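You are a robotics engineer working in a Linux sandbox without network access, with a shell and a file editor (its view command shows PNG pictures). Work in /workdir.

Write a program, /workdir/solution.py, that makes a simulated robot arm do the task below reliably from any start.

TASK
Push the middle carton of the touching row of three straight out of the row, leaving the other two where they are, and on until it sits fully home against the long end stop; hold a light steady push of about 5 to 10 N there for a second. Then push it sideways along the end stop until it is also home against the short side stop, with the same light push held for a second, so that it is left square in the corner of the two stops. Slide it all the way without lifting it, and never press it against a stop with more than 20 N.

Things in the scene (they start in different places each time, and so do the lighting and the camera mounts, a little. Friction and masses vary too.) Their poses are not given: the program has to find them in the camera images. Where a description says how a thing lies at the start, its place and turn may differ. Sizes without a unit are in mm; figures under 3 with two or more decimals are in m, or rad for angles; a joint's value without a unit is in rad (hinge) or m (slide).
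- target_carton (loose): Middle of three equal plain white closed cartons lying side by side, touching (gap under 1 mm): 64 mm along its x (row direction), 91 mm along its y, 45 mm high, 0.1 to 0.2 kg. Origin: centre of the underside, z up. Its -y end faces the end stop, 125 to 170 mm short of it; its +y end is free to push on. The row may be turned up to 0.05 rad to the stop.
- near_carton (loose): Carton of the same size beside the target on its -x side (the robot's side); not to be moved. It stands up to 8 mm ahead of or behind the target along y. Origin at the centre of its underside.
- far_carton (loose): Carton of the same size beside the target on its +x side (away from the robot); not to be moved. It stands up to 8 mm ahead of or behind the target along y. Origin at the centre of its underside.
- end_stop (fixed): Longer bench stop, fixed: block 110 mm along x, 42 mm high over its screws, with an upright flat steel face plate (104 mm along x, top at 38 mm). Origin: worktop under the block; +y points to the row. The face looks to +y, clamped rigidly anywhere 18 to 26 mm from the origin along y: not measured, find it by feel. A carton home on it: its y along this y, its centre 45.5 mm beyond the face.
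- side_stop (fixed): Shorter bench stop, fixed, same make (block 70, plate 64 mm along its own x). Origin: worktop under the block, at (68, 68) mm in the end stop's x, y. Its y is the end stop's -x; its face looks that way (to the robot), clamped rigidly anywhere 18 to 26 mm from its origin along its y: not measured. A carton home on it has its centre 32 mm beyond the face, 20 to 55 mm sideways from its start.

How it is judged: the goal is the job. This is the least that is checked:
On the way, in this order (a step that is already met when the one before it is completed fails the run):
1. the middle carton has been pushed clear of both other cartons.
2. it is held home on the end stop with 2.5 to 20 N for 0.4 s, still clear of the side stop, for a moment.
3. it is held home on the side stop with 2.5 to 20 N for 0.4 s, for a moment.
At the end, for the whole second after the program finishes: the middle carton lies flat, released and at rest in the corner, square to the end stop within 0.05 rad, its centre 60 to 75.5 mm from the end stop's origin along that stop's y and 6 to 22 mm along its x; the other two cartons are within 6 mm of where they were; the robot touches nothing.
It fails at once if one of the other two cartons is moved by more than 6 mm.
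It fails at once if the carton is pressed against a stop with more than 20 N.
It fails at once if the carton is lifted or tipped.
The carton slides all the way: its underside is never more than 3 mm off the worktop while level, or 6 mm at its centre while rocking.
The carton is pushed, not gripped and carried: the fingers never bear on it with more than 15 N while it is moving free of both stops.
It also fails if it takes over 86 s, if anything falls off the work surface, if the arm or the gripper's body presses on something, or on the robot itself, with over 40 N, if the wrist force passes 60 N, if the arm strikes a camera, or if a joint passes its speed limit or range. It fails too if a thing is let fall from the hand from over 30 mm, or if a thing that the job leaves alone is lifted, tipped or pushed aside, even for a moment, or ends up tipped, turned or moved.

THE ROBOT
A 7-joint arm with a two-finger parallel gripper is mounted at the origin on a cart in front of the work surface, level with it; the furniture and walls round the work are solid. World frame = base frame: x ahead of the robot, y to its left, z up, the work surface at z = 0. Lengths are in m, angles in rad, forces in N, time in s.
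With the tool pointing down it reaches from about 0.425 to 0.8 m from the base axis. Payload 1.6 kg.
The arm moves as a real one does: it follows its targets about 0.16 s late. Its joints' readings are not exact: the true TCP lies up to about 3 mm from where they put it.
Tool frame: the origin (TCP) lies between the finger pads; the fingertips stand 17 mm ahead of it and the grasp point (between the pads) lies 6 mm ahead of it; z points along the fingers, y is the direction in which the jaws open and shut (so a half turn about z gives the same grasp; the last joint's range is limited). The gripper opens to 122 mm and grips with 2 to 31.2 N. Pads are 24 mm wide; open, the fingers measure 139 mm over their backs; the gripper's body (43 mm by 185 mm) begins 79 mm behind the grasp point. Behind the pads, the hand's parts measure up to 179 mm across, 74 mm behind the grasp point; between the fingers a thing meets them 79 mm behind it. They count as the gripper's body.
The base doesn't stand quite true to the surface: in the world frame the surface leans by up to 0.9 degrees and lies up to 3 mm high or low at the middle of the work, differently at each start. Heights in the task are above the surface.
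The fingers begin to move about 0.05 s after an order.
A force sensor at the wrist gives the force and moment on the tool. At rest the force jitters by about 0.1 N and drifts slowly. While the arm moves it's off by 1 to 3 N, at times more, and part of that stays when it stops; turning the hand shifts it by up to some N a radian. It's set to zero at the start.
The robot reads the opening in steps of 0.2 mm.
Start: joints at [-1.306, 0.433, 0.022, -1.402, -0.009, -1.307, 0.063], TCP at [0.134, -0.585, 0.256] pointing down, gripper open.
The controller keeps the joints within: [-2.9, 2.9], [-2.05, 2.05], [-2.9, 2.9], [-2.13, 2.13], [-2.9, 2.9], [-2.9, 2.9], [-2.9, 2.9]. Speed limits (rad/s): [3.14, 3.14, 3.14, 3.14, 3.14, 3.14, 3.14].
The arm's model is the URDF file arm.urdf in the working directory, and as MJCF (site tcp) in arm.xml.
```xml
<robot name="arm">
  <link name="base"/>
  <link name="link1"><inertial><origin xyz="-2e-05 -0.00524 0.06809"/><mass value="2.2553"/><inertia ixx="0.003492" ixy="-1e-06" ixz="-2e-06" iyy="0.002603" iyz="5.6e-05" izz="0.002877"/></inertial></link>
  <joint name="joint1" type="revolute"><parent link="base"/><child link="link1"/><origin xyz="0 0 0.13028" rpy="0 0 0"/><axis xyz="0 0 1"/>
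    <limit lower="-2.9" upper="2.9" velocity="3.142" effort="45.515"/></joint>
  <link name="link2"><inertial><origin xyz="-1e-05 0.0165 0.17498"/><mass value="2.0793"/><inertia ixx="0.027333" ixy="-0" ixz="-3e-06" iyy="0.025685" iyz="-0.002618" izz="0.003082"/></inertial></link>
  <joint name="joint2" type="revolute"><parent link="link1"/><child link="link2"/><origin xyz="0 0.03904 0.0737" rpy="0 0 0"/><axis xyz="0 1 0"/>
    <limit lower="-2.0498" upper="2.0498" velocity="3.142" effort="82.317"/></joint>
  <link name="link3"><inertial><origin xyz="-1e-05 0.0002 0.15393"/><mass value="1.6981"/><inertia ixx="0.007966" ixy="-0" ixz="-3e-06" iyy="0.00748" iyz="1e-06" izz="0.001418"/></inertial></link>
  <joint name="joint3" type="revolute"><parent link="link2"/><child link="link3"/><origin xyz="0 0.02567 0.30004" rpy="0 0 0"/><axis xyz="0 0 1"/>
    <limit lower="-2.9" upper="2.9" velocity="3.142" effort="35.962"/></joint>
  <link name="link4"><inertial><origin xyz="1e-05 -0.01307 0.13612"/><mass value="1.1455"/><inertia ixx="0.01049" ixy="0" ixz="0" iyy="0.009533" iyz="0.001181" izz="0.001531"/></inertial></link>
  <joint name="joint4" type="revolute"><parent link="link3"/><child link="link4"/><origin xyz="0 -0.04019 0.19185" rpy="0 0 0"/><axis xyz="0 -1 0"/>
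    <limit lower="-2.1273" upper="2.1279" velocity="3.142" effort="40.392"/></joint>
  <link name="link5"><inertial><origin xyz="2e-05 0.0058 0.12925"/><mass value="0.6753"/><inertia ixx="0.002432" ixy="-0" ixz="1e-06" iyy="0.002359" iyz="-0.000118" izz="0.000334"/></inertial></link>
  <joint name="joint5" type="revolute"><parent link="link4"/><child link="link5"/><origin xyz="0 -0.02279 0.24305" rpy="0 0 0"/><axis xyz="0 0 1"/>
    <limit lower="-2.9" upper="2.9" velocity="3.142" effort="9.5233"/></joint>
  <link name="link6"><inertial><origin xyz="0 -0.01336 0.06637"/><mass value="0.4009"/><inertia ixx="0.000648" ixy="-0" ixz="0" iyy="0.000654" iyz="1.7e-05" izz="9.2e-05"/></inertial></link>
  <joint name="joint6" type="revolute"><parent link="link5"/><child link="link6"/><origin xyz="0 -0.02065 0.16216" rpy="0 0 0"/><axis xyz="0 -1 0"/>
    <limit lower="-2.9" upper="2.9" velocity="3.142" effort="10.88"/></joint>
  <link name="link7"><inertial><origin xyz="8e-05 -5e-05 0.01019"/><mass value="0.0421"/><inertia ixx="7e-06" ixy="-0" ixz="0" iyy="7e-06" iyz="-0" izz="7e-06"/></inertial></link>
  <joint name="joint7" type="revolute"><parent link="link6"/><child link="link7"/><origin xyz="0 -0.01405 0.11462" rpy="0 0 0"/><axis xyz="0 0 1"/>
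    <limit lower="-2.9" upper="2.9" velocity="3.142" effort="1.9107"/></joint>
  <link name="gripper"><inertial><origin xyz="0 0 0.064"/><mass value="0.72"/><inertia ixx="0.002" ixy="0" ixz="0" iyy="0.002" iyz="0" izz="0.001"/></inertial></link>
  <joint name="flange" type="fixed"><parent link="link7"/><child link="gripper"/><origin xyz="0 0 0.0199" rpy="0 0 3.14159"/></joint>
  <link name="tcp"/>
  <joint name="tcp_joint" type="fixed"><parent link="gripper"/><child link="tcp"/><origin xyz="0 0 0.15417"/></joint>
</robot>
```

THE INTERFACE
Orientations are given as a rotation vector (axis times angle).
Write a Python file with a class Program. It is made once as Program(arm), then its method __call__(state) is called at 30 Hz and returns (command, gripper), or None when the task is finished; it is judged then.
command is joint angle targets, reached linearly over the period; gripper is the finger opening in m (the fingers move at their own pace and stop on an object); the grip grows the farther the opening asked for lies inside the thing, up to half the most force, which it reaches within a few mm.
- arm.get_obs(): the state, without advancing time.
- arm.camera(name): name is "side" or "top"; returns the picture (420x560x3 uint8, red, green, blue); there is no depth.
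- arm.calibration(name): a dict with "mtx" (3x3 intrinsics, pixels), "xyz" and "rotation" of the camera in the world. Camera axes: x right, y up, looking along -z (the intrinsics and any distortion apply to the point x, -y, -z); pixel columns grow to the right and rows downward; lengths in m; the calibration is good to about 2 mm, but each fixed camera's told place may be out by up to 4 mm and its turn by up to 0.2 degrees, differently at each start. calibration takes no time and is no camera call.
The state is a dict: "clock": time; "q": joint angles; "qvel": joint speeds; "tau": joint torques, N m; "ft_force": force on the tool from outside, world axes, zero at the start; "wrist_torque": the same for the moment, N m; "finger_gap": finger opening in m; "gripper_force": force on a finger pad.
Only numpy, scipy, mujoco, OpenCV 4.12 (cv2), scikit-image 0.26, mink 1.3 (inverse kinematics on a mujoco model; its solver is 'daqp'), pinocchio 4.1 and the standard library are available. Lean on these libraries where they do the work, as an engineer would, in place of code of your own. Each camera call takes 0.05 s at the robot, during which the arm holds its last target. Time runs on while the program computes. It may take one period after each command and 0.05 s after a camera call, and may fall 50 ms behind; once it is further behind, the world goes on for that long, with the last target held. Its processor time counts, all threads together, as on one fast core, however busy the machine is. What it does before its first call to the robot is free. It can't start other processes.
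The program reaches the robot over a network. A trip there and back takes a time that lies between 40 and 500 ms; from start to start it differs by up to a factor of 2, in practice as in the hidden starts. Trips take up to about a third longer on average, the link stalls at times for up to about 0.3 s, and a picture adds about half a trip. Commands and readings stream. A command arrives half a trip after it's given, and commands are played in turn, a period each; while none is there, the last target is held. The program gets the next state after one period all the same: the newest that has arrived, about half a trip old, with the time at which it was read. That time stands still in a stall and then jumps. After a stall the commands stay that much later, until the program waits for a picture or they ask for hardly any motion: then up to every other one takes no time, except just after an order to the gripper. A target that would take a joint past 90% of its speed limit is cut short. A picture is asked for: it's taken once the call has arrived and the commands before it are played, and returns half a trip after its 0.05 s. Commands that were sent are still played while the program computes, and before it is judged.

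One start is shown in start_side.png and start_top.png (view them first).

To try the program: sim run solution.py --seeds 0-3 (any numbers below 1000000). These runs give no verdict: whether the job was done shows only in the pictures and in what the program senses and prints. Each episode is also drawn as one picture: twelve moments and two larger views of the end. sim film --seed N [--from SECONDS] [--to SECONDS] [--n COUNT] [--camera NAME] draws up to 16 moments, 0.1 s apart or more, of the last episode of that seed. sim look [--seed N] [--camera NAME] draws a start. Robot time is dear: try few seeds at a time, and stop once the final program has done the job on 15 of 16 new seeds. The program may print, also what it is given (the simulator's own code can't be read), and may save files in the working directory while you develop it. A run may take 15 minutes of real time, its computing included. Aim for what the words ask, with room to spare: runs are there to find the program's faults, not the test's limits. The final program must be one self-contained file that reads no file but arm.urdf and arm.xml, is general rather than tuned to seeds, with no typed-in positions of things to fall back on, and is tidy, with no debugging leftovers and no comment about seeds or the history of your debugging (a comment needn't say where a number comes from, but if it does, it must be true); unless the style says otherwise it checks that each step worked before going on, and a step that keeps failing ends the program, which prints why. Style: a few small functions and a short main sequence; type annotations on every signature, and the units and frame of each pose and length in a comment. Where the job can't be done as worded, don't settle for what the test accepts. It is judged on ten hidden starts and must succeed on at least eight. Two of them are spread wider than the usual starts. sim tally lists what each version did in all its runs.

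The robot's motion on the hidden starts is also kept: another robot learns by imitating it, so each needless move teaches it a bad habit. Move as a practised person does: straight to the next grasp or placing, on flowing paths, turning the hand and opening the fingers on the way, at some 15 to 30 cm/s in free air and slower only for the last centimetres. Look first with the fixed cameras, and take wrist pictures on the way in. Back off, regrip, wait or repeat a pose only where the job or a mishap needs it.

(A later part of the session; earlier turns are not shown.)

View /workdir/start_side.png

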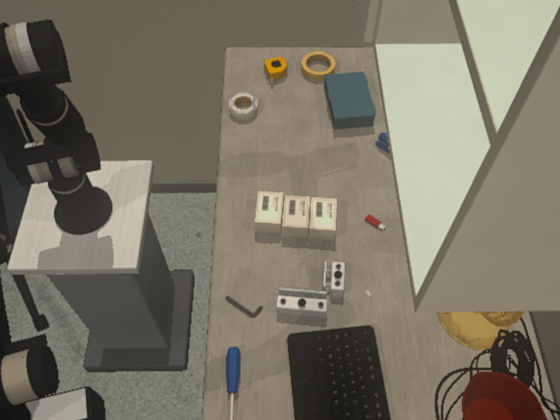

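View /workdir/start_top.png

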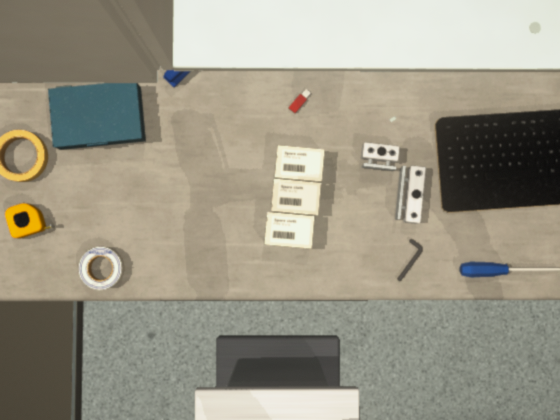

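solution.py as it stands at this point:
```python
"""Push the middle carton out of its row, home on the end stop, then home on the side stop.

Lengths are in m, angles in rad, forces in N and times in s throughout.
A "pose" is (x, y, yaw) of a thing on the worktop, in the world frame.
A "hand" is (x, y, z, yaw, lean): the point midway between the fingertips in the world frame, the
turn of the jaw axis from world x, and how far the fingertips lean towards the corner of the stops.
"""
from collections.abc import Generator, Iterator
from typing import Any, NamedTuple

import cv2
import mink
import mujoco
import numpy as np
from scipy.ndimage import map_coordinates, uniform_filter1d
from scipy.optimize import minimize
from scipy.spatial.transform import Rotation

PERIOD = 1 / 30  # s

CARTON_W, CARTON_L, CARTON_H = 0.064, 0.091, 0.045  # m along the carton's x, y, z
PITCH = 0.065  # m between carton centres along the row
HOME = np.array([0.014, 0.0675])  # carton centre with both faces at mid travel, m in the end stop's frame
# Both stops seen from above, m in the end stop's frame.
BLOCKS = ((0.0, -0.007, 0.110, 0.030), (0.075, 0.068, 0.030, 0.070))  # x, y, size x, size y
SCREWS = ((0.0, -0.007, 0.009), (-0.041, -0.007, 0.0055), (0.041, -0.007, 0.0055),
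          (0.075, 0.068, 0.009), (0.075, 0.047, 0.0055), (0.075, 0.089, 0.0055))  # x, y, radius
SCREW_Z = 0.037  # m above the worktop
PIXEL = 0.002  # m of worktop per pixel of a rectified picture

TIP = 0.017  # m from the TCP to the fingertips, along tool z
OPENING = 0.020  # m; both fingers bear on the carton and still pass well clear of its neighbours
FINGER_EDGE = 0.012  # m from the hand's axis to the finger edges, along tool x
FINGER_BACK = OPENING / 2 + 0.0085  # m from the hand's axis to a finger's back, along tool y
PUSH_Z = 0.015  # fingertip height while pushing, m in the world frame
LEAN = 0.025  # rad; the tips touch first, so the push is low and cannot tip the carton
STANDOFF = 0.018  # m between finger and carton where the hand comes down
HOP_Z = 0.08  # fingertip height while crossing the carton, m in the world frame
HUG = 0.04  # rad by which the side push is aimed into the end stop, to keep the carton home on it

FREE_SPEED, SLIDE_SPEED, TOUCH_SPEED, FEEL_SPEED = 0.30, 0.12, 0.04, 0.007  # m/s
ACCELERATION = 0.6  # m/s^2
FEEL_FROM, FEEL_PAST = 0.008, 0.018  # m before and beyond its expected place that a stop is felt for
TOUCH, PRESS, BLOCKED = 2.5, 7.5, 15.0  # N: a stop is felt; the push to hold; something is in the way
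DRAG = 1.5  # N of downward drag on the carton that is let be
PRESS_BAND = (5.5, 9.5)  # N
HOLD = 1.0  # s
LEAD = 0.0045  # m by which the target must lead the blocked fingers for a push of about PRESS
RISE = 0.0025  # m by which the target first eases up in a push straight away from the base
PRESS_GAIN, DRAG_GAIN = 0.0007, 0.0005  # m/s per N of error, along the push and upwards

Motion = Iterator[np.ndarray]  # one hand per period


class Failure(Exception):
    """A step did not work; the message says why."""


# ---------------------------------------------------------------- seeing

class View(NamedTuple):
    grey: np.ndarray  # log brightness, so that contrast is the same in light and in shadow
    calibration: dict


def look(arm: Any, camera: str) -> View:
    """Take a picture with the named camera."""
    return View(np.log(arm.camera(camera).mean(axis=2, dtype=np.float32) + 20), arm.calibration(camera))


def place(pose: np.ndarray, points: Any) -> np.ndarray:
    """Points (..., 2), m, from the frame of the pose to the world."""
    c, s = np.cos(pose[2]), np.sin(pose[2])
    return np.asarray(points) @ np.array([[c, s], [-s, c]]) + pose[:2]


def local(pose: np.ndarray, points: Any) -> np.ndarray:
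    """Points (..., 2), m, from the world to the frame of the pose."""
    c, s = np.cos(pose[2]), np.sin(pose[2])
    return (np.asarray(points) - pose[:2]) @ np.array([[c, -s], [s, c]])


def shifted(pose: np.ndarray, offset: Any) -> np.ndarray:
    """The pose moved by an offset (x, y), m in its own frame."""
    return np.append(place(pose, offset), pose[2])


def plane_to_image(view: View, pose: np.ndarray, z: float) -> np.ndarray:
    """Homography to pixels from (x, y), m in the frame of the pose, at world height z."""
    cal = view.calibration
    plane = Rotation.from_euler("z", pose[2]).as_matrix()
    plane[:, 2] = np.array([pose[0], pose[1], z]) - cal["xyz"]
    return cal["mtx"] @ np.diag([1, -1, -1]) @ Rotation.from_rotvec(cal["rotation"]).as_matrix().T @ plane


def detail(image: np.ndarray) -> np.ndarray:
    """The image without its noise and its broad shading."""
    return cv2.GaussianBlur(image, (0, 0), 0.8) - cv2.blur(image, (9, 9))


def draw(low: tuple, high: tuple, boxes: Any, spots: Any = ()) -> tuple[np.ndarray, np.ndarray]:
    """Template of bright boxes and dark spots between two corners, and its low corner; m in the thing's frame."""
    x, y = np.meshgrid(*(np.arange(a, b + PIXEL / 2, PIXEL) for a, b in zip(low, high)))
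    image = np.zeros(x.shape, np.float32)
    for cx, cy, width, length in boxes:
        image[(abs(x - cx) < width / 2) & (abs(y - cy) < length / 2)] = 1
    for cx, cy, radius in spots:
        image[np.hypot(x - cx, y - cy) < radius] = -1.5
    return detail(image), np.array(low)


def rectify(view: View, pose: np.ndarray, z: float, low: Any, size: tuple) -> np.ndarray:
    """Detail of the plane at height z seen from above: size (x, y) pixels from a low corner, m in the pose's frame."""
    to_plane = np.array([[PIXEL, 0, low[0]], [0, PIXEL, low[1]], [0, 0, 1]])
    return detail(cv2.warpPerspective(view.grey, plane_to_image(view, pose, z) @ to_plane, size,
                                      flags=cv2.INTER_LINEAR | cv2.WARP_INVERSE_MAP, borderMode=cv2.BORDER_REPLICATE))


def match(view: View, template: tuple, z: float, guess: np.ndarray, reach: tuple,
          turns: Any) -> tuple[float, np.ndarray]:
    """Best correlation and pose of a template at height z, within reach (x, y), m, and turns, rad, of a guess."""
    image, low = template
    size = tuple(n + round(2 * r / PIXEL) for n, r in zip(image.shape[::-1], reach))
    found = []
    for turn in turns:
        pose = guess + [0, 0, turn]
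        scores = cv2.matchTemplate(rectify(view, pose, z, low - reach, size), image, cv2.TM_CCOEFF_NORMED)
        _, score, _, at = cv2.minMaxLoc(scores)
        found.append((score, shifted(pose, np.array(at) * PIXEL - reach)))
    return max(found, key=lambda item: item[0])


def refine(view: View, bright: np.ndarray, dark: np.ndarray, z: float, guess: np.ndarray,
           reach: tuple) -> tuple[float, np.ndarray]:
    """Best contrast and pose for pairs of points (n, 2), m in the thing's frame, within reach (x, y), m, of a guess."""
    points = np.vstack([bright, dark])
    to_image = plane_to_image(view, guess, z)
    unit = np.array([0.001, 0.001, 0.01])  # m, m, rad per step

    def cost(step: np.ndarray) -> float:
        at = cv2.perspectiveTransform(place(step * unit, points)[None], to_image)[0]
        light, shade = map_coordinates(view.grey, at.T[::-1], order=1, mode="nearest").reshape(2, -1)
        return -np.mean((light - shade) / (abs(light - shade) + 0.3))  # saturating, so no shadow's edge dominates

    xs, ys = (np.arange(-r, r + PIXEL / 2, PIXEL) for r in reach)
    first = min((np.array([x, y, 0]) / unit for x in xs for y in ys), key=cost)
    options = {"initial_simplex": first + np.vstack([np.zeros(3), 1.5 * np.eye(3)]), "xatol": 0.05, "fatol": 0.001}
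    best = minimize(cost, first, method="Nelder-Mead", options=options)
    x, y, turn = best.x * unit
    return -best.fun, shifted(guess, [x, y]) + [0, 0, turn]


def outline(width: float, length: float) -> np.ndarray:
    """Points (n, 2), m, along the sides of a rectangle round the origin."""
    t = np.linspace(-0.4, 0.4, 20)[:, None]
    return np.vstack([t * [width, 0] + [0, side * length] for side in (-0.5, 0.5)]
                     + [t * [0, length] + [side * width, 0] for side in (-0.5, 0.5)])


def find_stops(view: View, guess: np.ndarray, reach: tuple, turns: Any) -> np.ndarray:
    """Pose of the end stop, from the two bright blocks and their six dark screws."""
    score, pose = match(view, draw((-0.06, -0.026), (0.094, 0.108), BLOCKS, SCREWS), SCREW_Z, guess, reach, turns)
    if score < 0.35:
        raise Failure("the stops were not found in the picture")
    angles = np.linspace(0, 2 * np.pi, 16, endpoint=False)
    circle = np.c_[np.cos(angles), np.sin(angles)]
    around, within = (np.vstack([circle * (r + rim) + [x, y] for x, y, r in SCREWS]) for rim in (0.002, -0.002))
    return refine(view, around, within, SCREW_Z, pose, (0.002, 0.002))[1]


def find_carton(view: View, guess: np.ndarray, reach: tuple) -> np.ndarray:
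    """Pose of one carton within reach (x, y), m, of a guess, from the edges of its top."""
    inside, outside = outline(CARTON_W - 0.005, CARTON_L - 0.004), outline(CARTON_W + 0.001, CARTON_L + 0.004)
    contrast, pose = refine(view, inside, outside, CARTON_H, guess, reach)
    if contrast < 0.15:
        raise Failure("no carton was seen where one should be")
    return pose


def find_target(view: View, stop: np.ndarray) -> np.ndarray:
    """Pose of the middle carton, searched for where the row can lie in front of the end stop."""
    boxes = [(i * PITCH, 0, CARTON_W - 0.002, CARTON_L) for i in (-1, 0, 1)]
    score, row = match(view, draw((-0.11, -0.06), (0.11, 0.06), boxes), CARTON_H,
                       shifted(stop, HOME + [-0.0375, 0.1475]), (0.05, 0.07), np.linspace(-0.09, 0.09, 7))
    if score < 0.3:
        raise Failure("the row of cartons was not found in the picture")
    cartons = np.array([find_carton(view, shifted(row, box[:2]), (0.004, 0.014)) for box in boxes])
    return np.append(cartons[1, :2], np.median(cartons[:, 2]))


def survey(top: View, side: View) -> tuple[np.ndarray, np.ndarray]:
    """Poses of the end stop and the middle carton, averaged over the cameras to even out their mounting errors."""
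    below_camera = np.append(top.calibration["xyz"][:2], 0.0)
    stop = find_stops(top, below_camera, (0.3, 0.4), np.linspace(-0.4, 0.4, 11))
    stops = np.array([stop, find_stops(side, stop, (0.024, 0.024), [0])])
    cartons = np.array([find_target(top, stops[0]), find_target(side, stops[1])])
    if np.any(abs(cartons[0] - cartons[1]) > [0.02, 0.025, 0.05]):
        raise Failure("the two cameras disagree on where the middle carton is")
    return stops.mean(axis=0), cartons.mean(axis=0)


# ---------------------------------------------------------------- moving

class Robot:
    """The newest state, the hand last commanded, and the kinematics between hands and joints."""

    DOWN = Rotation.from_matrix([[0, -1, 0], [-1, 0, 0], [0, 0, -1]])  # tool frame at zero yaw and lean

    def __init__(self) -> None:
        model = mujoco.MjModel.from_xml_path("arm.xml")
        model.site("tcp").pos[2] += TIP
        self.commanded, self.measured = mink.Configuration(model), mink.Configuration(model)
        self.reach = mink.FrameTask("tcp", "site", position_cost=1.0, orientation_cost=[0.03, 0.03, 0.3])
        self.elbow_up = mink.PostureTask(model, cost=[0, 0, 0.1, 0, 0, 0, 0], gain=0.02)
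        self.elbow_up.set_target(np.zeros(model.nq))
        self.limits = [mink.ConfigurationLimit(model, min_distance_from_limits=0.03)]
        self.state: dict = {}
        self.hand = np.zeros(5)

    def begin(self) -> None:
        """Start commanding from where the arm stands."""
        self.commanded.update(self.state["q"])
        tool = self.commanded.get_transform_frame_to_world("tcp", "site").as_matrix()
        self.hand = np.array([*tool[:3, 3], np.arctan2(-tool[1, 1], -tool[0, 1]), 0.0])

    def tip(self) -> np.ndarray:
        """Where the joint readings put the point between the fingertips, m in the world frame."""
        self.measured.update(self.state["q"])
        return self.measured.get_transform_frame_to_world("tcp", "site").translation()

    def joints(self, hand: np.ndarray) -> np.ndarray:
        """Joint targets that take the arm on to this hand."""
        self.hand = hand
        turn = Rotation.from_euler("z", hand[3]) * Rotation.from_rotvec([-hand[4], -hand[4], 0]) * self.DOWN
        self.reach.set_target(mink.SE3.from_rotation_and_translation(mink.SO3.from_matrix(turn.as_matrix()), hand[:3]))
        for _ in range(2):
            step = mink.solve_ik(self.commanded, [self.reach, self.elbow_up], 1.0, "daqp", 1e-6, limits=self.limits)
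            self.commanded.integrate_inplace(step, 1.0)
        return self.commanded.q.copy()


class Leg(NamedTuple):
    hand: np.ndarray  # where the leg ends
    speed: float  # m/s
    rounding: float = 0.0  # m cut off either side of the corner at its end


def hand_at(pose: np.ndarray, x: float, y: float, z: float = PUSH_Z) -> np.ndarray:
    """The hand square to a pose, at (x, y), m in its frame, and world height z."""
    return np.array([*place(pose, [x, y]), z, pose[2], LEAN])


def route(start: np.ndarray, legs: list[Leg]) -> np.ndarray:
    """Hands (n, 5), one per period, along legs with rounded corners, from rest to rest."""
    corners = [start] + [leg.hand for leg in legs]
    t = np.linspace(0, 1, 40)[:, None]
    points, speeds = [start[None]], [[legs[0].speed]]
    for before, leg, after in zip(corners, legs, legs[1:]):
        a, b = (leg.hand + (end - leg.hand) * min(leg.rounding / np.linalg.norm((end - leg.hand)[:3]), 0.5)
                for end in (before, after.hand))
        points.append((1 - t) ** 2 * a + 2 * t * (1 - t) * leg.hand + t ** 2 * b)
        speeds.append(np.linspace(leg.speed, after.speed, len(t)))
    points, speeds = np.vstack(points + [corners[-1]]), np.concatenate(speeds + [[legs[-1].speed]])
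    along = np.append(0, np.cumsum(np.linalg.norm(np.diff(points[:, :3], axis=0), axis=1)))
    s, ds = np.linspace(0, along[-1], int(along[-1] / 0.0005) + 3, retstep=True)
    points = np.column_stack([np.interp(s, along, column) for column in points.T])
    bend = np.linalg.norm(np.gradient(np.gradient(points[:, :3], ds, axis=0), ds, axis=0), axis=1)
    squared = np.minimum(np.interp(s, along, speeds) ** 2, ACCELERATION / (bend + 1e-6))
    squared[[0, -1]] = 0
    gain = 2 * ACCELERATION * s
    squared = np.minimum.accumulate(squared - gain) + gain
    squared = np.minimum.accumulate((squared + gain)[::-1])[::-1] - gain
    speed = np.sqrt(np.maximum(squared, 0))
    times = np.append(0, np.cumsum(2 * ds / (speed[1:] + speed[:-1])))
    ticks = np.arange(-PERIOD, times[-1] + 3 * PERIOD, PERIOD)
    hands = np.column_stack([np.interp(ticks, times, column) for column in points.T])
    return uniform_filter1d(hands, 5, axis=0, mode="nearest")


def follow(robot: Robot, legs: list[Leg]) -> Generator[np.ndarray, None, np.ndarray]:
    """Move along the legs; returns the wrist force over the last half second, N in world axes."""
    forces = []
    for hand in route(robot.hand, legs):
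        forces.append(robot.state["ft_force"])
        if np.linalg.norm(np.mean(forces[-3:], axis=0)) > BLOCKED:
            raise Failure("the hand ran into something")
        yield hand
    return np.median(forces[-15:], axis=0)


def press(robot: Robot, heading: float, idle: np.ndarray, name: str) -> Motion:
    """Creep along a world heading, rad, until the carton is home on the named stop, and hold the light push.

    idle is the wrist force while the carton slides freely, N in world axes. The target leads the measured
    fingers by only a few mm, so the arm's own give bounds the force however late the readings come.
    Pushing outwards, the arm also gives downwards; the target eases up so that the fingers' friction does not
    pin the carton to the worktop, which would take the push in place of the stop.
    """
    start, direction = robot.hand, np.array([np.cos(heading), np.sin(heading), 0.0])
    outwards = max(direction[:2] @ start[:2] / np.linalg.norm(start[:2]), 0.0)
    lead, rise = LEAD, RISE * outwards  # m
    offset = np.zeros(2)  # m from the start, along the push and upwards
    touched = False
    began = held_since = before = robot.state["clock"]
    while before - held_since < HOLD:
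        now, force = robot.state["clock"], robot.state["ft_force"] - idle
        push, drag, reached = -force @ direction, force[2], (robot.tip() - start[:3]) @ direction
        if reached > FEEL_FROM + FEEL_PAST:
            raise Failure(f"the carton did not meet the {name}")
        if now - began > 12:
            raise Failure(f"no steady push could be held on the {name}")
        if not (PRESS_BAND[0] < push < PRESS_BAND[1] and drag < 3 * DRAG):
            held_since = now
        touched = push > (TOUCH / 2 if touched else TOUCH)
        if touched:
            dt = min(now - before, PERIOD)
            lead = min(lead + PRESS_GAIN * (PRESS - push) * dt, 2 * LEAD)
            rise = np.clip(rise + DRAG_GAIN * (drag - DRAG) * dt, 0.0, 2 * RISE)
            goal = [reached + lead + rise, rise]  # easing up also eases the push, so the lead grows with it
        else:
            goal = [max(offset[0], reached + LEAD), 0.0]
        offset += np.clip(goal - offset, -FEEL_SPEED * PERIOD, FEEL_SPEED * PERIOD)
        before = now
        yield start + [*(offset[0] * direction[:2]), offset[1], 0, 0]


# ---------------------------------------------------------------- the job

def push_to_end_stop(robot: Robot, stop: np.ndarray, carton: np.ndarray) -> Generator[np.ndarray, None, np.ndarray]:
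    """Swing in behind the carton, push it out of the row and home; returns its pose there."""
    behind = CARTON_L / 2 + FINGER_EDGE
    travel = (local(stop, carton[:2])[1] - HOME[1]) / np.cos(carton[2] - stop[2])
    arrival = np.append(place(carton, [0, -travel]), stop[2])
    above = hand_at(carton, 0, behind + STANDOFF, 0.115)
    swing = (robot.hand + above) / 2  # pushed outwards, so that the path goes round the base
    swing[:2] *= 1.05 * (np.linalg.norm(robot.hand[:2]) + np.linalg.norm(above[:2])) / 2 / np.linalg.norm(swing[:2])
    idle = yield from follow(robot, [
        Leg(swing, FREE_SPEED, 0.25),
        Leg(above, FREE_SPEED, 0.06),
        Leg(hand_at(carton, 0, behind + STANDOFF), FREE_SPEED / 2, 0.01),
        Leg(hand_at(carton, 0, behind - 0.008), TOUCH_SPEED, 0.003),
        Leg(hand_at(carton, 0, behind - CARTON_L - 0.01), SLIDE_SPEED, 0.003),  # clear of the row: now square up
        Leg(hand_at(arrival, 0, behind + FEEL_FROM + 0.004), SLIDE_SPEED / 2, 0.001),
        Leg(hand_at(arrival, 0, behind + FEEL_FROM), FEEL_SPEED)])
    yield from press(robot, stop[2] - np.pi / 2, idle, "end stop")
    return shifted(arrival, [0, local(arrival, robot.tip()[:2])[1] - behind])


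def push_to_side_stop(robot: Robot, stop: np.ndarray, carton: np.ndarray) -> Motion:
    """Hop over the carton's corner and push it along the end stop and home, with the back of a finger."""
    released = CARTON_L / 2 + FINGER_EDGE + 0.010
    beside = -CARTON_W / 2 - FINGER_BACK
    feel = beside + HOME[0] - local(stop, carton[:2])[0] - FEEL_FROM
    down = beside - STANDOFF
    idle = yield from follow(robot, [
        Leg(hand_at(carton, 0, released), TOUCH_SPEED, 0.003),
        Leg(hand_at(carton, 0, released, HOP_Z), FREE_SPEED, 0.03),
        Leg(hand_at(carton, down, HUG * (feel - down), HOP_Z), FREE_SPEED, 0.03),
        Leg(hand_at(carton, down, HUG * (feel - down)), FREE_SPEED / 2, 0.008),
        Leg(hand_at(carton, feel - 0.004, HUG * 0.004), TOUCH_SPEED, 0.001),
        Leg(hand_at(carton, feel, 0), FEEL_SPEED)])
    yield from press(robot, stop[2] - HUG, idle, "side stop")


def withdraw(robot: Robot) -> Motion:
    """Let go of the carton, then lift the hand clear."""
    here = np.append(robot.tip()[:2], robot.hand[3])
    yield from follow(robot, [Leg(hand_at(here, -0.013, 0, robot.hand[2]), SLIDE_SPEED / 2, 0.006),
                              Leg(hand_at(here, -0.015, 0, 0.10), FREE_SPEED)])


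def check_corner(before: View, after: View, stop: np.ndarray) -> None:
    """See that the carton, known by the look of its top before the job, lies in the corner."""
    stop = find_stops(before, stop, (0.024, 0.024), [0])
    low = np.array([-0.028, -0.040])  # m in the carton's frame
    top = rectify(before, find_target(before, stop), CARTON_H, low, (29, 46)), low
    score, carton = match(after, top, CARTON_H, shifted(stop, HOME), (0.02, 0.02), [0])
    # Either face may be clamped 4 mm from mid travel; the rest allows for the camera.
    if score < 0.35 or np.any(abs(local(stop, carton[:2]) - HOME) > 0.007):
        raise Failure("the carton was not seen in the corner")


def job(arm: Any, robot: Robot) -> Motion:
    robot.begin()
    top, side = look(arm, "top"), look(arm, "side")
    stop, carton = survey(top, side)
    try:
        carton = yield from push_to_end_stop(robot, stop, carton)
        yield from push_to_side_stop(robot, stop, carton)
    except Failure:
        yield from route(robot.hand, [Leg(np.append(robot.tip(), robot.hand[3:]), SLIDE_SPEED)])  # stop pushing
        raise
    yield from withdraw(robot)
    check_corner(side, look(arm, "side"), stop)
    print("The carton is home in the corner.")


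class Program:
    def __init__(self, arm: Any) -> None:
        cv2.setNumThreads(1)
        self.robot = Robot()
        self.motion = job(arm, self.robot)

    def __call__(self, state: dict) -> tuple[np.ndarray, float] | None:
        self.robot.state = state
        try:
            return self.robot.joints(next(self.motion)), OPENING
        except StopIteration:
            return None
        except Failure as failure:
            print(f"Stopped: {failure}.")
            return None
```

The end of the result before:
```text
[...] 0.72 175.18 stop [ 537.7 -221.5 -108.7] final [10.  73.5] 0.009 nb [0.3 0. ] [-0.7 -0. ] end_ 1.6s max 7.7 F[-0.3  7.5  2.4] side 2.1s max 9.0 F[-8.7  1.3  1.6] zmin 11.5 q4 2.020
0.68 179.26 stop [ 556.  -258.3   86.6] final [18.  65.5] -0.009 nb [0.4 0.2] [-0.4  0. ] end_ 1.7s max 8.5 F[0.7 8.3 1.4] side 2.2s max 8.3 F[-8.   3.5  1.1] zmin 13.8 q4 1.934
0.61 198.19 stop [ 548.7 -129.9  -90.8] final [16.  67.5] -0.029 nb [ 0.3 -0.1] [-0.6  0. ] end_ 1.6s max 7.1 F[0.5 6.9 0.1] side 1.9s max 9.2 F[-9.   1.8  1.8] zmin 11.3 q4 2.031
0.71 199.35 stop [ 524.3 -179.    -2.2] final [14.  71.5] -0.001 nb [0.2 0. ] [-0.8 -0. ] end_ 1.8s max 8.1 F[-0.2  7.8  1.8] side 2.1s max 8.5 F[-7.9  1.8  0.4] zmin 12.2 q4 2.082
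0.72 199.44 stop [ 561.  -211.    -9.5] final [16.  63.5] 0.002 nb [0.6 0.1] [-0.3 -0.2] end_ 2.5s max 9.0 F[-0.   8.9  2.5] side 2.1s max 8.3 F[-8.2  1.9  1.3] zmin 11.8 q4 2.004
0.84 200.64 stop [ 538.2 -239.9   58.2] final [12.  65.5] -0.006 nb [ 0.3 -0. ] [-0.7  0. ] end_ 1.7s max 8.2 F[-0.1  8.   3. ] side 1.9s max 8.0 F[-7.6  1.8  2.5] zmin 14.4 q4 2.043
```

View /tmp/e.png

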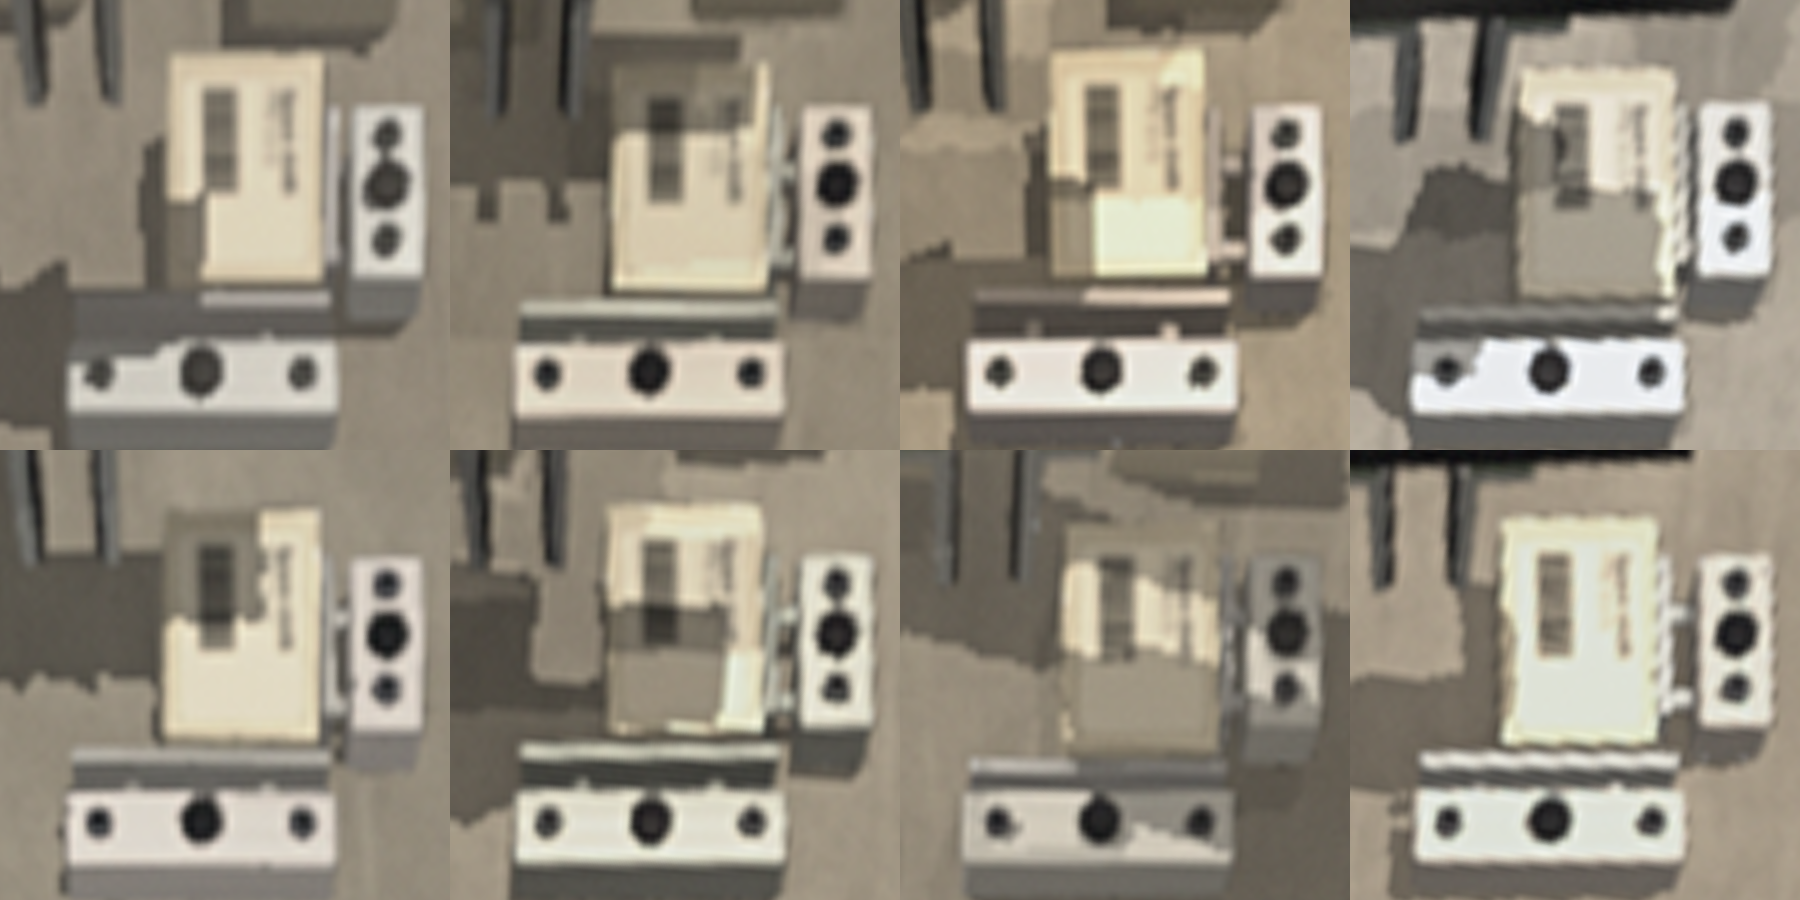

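```bash
cd /workdir; cat > dev/gap.py <<'E'
import sys; sys.path.insert(0,'.')
import solution as S,pickle,numpy as np,cv2
from scipy.ndimage import gaussian_filter1d as g1
V=lambda p:S.View(np.log(p[0].mean(2,dtype='f')+20),p[1]); r=.00025
def R(v,pose,z,lo,hi): return cv2.warpPerspective(v.grey,S.plane_to_image(v,pose,z)@np.array([[r,0,lo[0]],[0,r,lo[1]],[0,0,1]]),tuple(int((b-a)/r) for a,b in zip(lo,hi)),flags=cv2.INTER_CUBIC|cv2.WARP_INVERSE_MAP)
hp=lambda i:i-cv2.GaussianBlur(i,(0,0),12)
for f in sys.argv[1:]:
    L,(a,b)=pickle.load(open(f,'rb')); A={k:np.array([l[k] for l in L]) for k in L[0]}
    v0,v1,t0=V(a['side']),V(b['side']),V(a['top']); stop,_=S.survey(t0,v0); ss=S.find_stops(v0,stop,(.024,.024),[0]); st=S.find_stops(t0,stop,(.024,.024),[0])
    c=S.find_target(v0,ss); ct=S.find_target(t0,st)
    T=hp(R(v0,c,.045,(-.026,-.02),(.026,.04))); I=hp(R(v1,S.shifted(ss,S.HOME),.045,(-.036,-.03),(.036,.05)))
    p=np.array(cv2.minMaxLoc(cv2.matchTemplate(I,T,cv2.TM_CCOEFF_NORMED))[3])*r-.01+S.HOME
    d=g1(R(v0,ss,.038,(-.04,.012),(.04,.034)).mean(1),1,order=1); back=.012+r*np.argmax(d[:56])   # rear edge of the plate's top
    o=''
    for ph in('end_stop','side_stop'):
        i=np.where([ph in q and 'press' in q for q in A['phase']])[0]; z=A['tip'][i[0]:i[-1]+12,2]; F=A['ft_force'][i[0]:i[-1]+8]; k=np.argmax(np.linalg.norm(F[:,:2]-F[0,:2],axis=1)>2)
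        o+=' | tip rise %.2f minFz %.1f'%((z[k:].max()-z[k])*1e3,(F[k:,2]-np.median(F[:10,2])).min())
    print(f[-10:-4],'centre %.1f %.1f'%tuple(p*1e3),'carton front - plate back %.1f'%((p[1]-.0455-back)*1e3),o)
E
python dev/gap.py $(ls logs/*|tail -14)
```

```text
960.07 centre 10.2 64.0 carton front - plate back 6.0  | tip rise 0.08 minFz 1.4 | tip rise 0.12 minFz 1.8
962.16 centre 11.2 67.0 carton front - plate back 7.8  | tip rise 0.09 minFz -0.4 | tip rise 0.12 minFz 1.7
962.21 centre 17.5 63.8 carton front - plate back 5.8  | tip rise 0.17 minFz -0.9 | tip rise 0.03 minFz 3.2
962.80 centre 17.2 64.8 carton front - plate back 6.8  | tip rise 0.11 minFz -0.9 | tip rise 0.00 minFz 2.4
079.99 centre 17.5 64.2 carton front - plate back 6.3  | tip rise 0.05 minFz -0.2 | tip rise 0.37 minFz 1.1
080.78 centre 17.5 63.8 carton front - plate back 5.8  | tip rise 0.17 minFz -0.9 | tip rise 0.45 minFz 0.5
173.70 centre 18.0 70.8 carton front - plate back 6.3  | tip rise 0.08 minFz -0.3 | tip rise 0.30 minFz 0.3
174.80 centre 15.5 66.8 carton front - plate back 6.0  | tip rise 0.09 minFz -0.4 | tip rise 0.29 minFz 0.5
175.18 centre 11.0 72.0 carton front - plate back 6.8  | tip rise 0.05 minFz 0.6 | tip rise 0.40 minFz 1.2
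179.26 centre 17.8 65.2 carton front - plate back 6.8  | tip rise 0.14 minFz 1.1 | tip rise 0.38 minFz 1.4
198.19 centre 16.0 68.0 carton front - plate back 6.8  | tip rise 0.06 minFz -0.0 | tip rise 0.14 minFz 0.8
199.35 centre 13.2 70.2 carton front - plate back 7.3  | tip rise 0.05 minFz 0.6 | tip rise 0.48 minFz 0.6
199.44 centre 15.8 64.2 carton front - plate back 6.3  | tip rise 0.00 minFz 2.2 | tip rise 0.13 minFz 1.0
200.64 centre 11.5 65.8 carton front - plate back 6.5  | tip rise 0.09 minFz 1.3 | tip rise 0.10 minFz 0.3
```

```bash
cd /workdir; python - <<'E'
s=open('solution.py').read()
def rep(a,b):
    global s
    assert a in s,a
    s=s.replace(a,b)
rep('so the push is low and cannot tip the carton','which keeps the push low on the carton')
rep('HOME = np.array([0.014, 0.0675])  # carton centre with both faces at mid travel, m in the end stop\'s frame\n',
    'HOME = np.array([0.014, 0.0675])  # carton centre with both faces at mid travel, m in the end stop\'s frame\nROW = np.array([-0.0375, 0.1475])  # middle of the range of starts, m from HOME in the end stop\'s frame\n')
rep('HOME + [-0.0375, 0.1475]','HOME + ROW')
rep('''        self.reach = mink''','''        # Tilt costs little: close to the base the hand tilts rather than miss its place or fold the elbow too far.
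        self.reach = mink''')
rep('''    corners = [start]''','''    # The path: straight legs joined by Bezier arcs, resampled evenly.
    corners = [start]''')
rep('''    bend = np''','''    # The pace: as fast as each leg, the bends and the acceleration allow.
    bend = np''')
rep('''def job(arm: Any, robot: Robot) -> Motion:
    robot.begin()
    top, side = look(arm, "top"), look(arm, "side")
    stop, carton = survey(top, side)
''','''def locate(arm: Any, tries: int = 3) -> tuple[np.ndarray, np.ndarray, View]:
    """Poses of the end stop and the middle carton, and the side picture they were found in."""
    top, side = look(arm, "top"), look(arm, "side")
    try:
        return *survey(top, side), side
    except Failure:
        if tries == 1:
            raise
        return locate(arm, tries - 1)


def job(arm: Any, robot: Robot) -> Motion:
    """The main sequence."""
    robot.begin()
    stop, carton, side = locate(arm)
''')
rep('''class Program:
''','''class Program:
    """Plays the job, one command per call."""

''')
open('solution.py','w').write(s)
E
sim run solution.py --seeds 200-207 | tee /tmp/a.log | grep -v "printed:"; sim run solution.py --seeds 208-215 | tee /tmp/b.log | grep -v "printed:"
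python - <<'E'
import re,cv2,numpy as np
fs=re.findall(r'picture: (\S+)',open('/tmp/a.log').read()+open('/tmp/b.log').read())
T=[]
for f in fs:
    im=cv2.imread(f); T.append(cv2.resize(np.hstack([im[790:1010,230:480],im[820:1040,820:1000]]),None,fx=1.15,fy=1.15,interpolation=cv2.INTER_CUBIC))
cv2.imwrite('/tmp/m.png',np.vstack([np.hstack(T[i:i+4]) for i in range(0,16,4)]))
E
```

View /tmp/m.png

```text
seed 200: ran (22.55 s, 0.09 s of it while the program computed)
  peaks (forces smoothed over 0.04 s; joint_speed as a share of its limit): {'wrist_N': 11.02, 'joint_speed': 0.22}
    The carton is home in the corner.
seed 201: ran (22.27 s, 0.08 s of it while the program computed)
  peaks (forces smoothed over 0.04 s; joint_speed as a share of its limit): {'wrist_N': 10.62, 'joint_speed': 0.23}
    The carton is home in the corner.
seed 202: ran (21.92 s, 0.1 s of it while the program computed)
  peaks (forces smoothed over 0.04 s; joint_speed as a share of its limit): {'wrist_N': 9.44, 'joint_speed': 0.22}
    The carton is home in the corner.
seed 203: ran (22.37 s, 0.09 s of it while the program computed)
  peaks (forces smoothed over 0.04 s; joint_speed as a share of its limit): {'wrist_N': 10.45, 'joint_speed': 0.26}
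    The carton is home in the corner.
seed 204: ran (21.83 s, 0.08 s of it while the program computed)
  peaks (forces smoothed over 0.04 s; joint_speed as a share of its limit): {'wrist_N': 9.68, 'joint_speed': 0.23}
    The carton is home in the corner.
seed 205: ran (22.58 s, 0.09 s of it while the program computed)
  peaks (forces smoothed over 0.04 s; joint_speed as a share of its limit): {'wrist_N': 10.04, 'joint_speed': 0.24}
    The carton is home in the corner.
seed 206: ran (21.54 s, 0.09 s of it while the program computed)
  peaks (forces smoothed over 0.04 s; joint_speed as a share of its limit): {'wrist_N': 9.63, 'joint_speed': 0.21}
    The carton is home in the corner.
seed 207: ran (22.99 s, 0.09 s of it while the program computed)
  peaks (forces smoothed over 0.04 s; joint_speed as a share of its limit): {'wrist_N': 9.58, 'joint_speed': 0.27}
    The carton is home in the corner.
seed 200 drawn, picture: /workdir/pics/film_47_200.png
seed 201 drawn, picture: /workdir/pics/film_47_201.png
seed 202 drawn, picture: /workdir/pics/film_47_202.png
seed 203 drawn, picture: /workdir/pics/film_47_203.png
seed 204 drawn, picture: /workdir/pics/film_47_204.png
seed 205 drawn, picture: /workdir/pics/film_47_205.png
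seed 206 drawn, picture: /workdir/pics/film_47_206.png
seed 207 drawn, picture: /workdir/pics/film_47_207.png
8 run
seed 208: ran (20.94 s, 0.08 s of it while the program computed)
  peaks (forces smoothed over 0.04 s; joint_speed as a share of its limit): {'wrist_N': 10.63, 'joint_speed': 0.2}
    The carton is home in the corner.
seed 209: ran (21.87 s, 0.1 s of it while the program computed)
  peaks (forces smoothed over 0.04 s; joint_speed as a share of its limit): {'wrist_N': 10.36, 'joint_speed': 0.21}
    The carton is home in the corner.
seed 210: ran (21.49 s, 0.09 s of it while the program computed)
  peaks (forces smoothed over 0.04 s; joint_speed as a share of its limit): {'wrist_N': 9.5, 'joint_speed': 0.2}
    The carton is home in the corner.
seed 211: ran (22.83 s, 0.1 s of it while the program computed)
  peaks (forces smoothed over 0.04 s; joint_speed as a share of its limit): {'wrist_N': 9.45, 'joint_speed': 0.23}
    The carton is home in the corner.
seed 212: ran (22.33 s, 0.09 s of it while the program computed)
  peaks (forces smoothed over 0.04 s; joint_speed as a share of its limit): {'wrist_N': 9.51, 'joint_speed': 0.22}
    The carton is home in the corner.
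seed 213: ran (21.42 s, 0.07 s of it while the program computed)
  peaks (forces smoothed over 0.04 s; joint_speed as a share of its limit): {'wrist_N': 11.01, 'joint_speed': 0.21}
    The carton is home in the corner.
seed 214: ran (22.79 s, 0.09 s of it while the program computed)
  peaks (forces smoothed over 0.04 s; joint_speed as a share of its limit): {'wrist_N': 11.37, 'joint_speed': 0.22}
    The carton is home in the corner.
seed 215: ran (22.57 s, 0.08 s of it while the program computed)
  peaks (forces smoothed over 0.04 s; joint_speed as a share of its limit): {'wrist_N': 9.28, 'joint_speed': 0.21}
    The carton is home in the corner.
seed 208 drawn, picture: /workdir/pics/film_55_208.png
seed 209 drawn, picture: /workdir/pics/film_55_209.png
seed 210 drawn, picture: /workdir/pics/film_55_210.png
seed 211 drawn, picture: /workdir/pics/film_55_211.png
seed 212 drawn, picture: /workdir/pics/film_55_212.png
seed 213 drawn, picture: /workdir/pics/film_55_213.png
seed 214 drawn, picture: /workdir/pics/film_55_214.png
seed 215 drawn, picture: /workdir/pics/film_55_215.png
8 run
```

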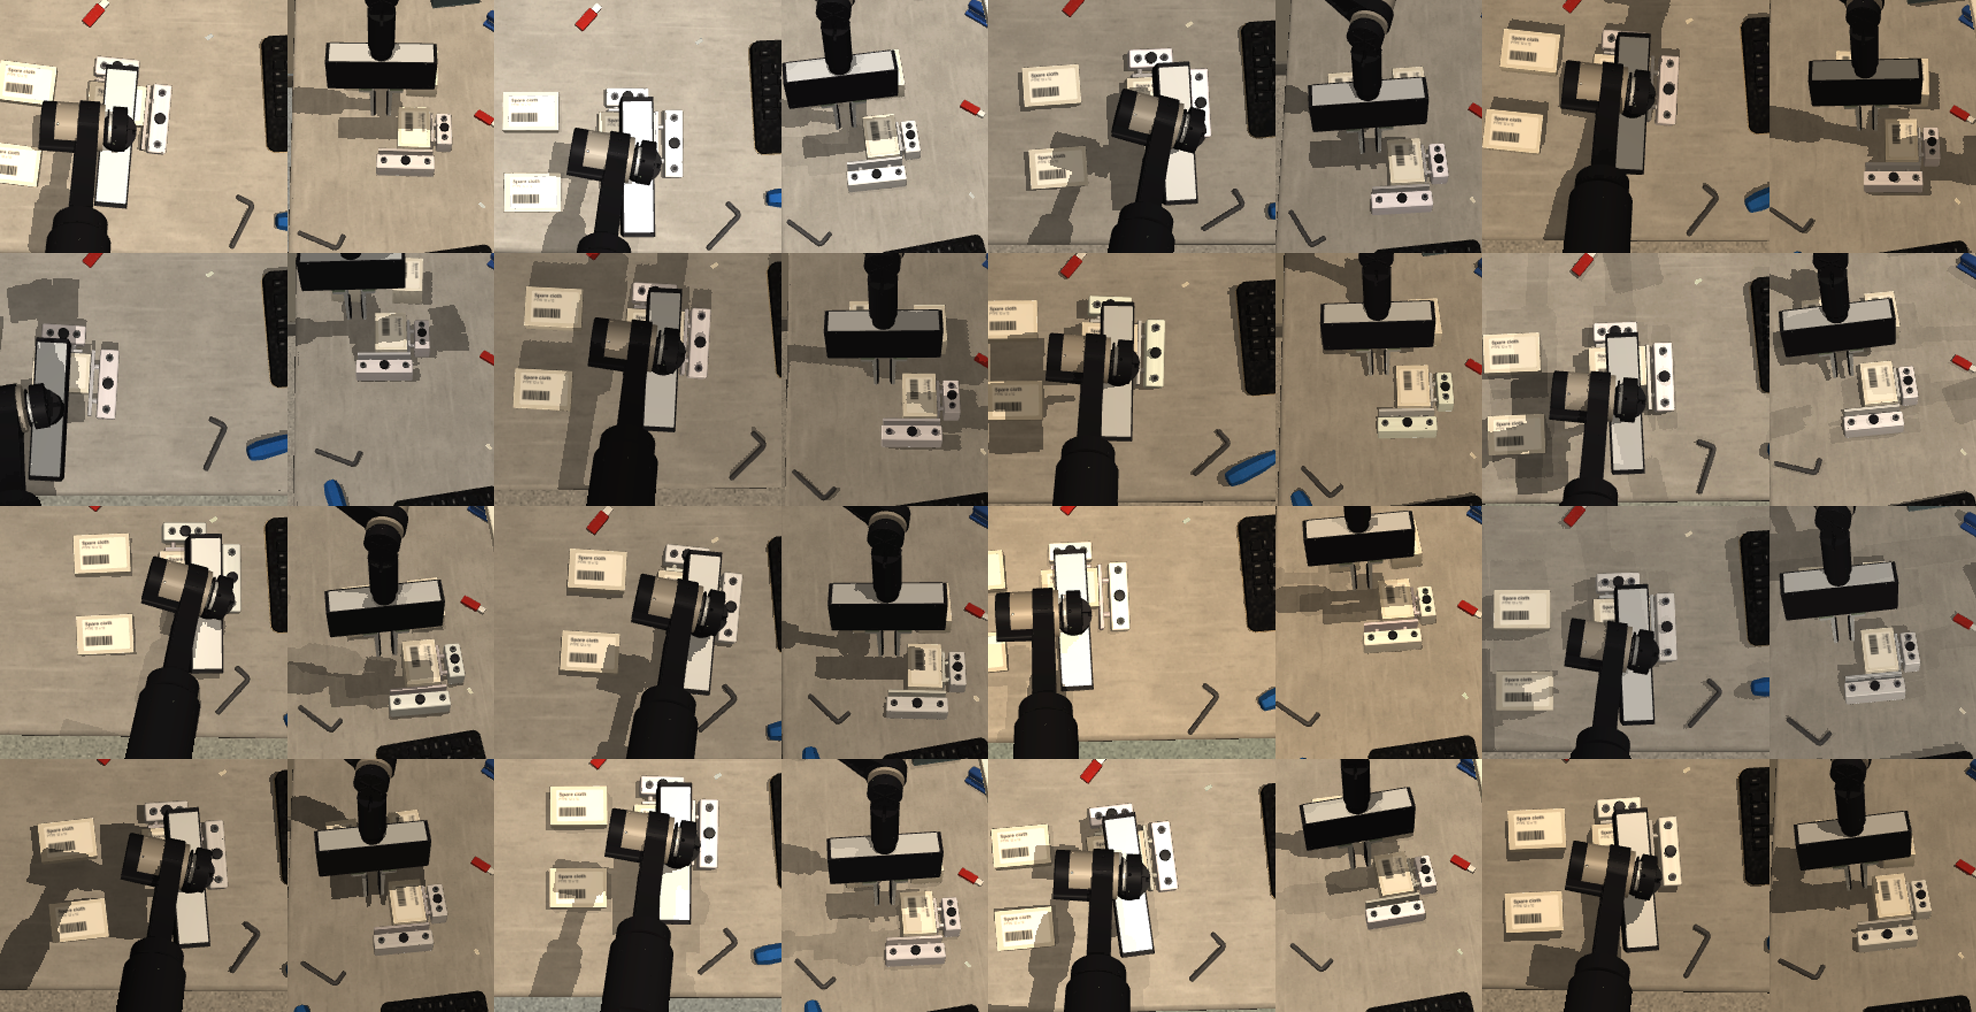

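```bash
cd /workdir; python -c "
import cv2,numpy as np
cv2.imwrite('/tmp/m.png',np.hstack([cv2.resize(cv2.imread(f'pics/film_{k}.png')[780:1020,100:400],None,fx=2,fy=2) for k in('47_200','47_204','55_210')]))"; sim tally | tail -8; awk 'length>120' solution.py; grep -n -i "seed\|print" solution.py
```

View /tmp/m.png

```text
version 2, dev/show.py: 1 runs, on seeds 0; peak wrist force 1 N, highest fall 0 mm, largest shift of a thing to be left alone 0 mm
version 3, dev/show.py: 1 runs, on seeds 0; peak wrist force 1 N, highest fall 0 mm, largest shift of a thing to be left alone 0 mm
version 4, dev/logged.py: 1 runs, on seeds 0; peak wrist force 12 N, highest fall 0 mm, largest shift of a thing to be left alone 0 mm
version 5, dev/logged.py: 2 runs, on seeds 1-2; peak wrist force 11 N, highest fall 0 mm, largest shift of a thing to be left alone 0 mm
version 6, dev/logged.py: 4 runs, on seeds 3,7,15,19; peak wrist force 12 N, highest fall 0 mm, largest shift of a thing to be left alone 0 mm
version 7, dev/logged.py: 2 runs, on seeds 0,19; peak wrist force 12 N, highest fall 0 mm, largest shift of a thing to be left alone 0 mm
version 8, dev/logged.py: 8 runs, on seeds 100-107; peak wrist force 11 N, highest fall 0 mm, largest shift of a thing to be left alone 0 mm
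version 9, solution.py as it stands: 16 runs, on seeds 200-215; peak wrist force 11 N, highest fall 0 mm, largest shift of a thing to be left alone 0 mm
410:    print("The carton is home in the corner.")
428:            print(f"Stopped: {failure}.")
```

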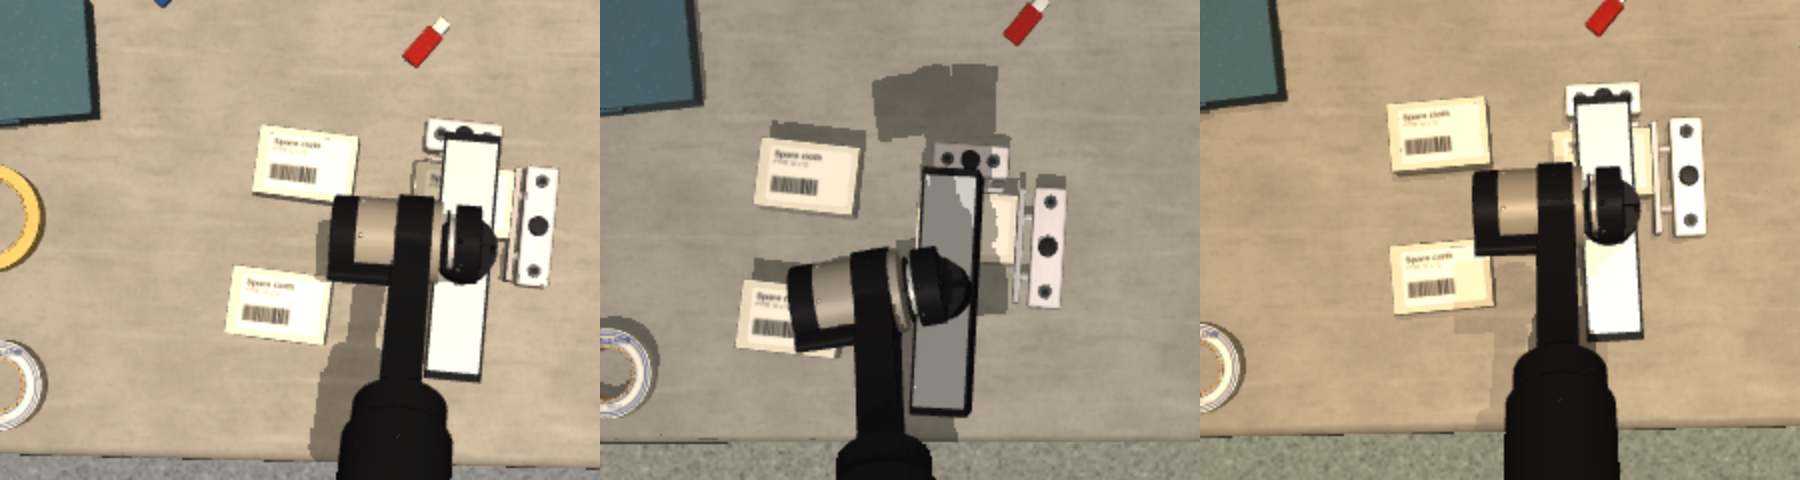

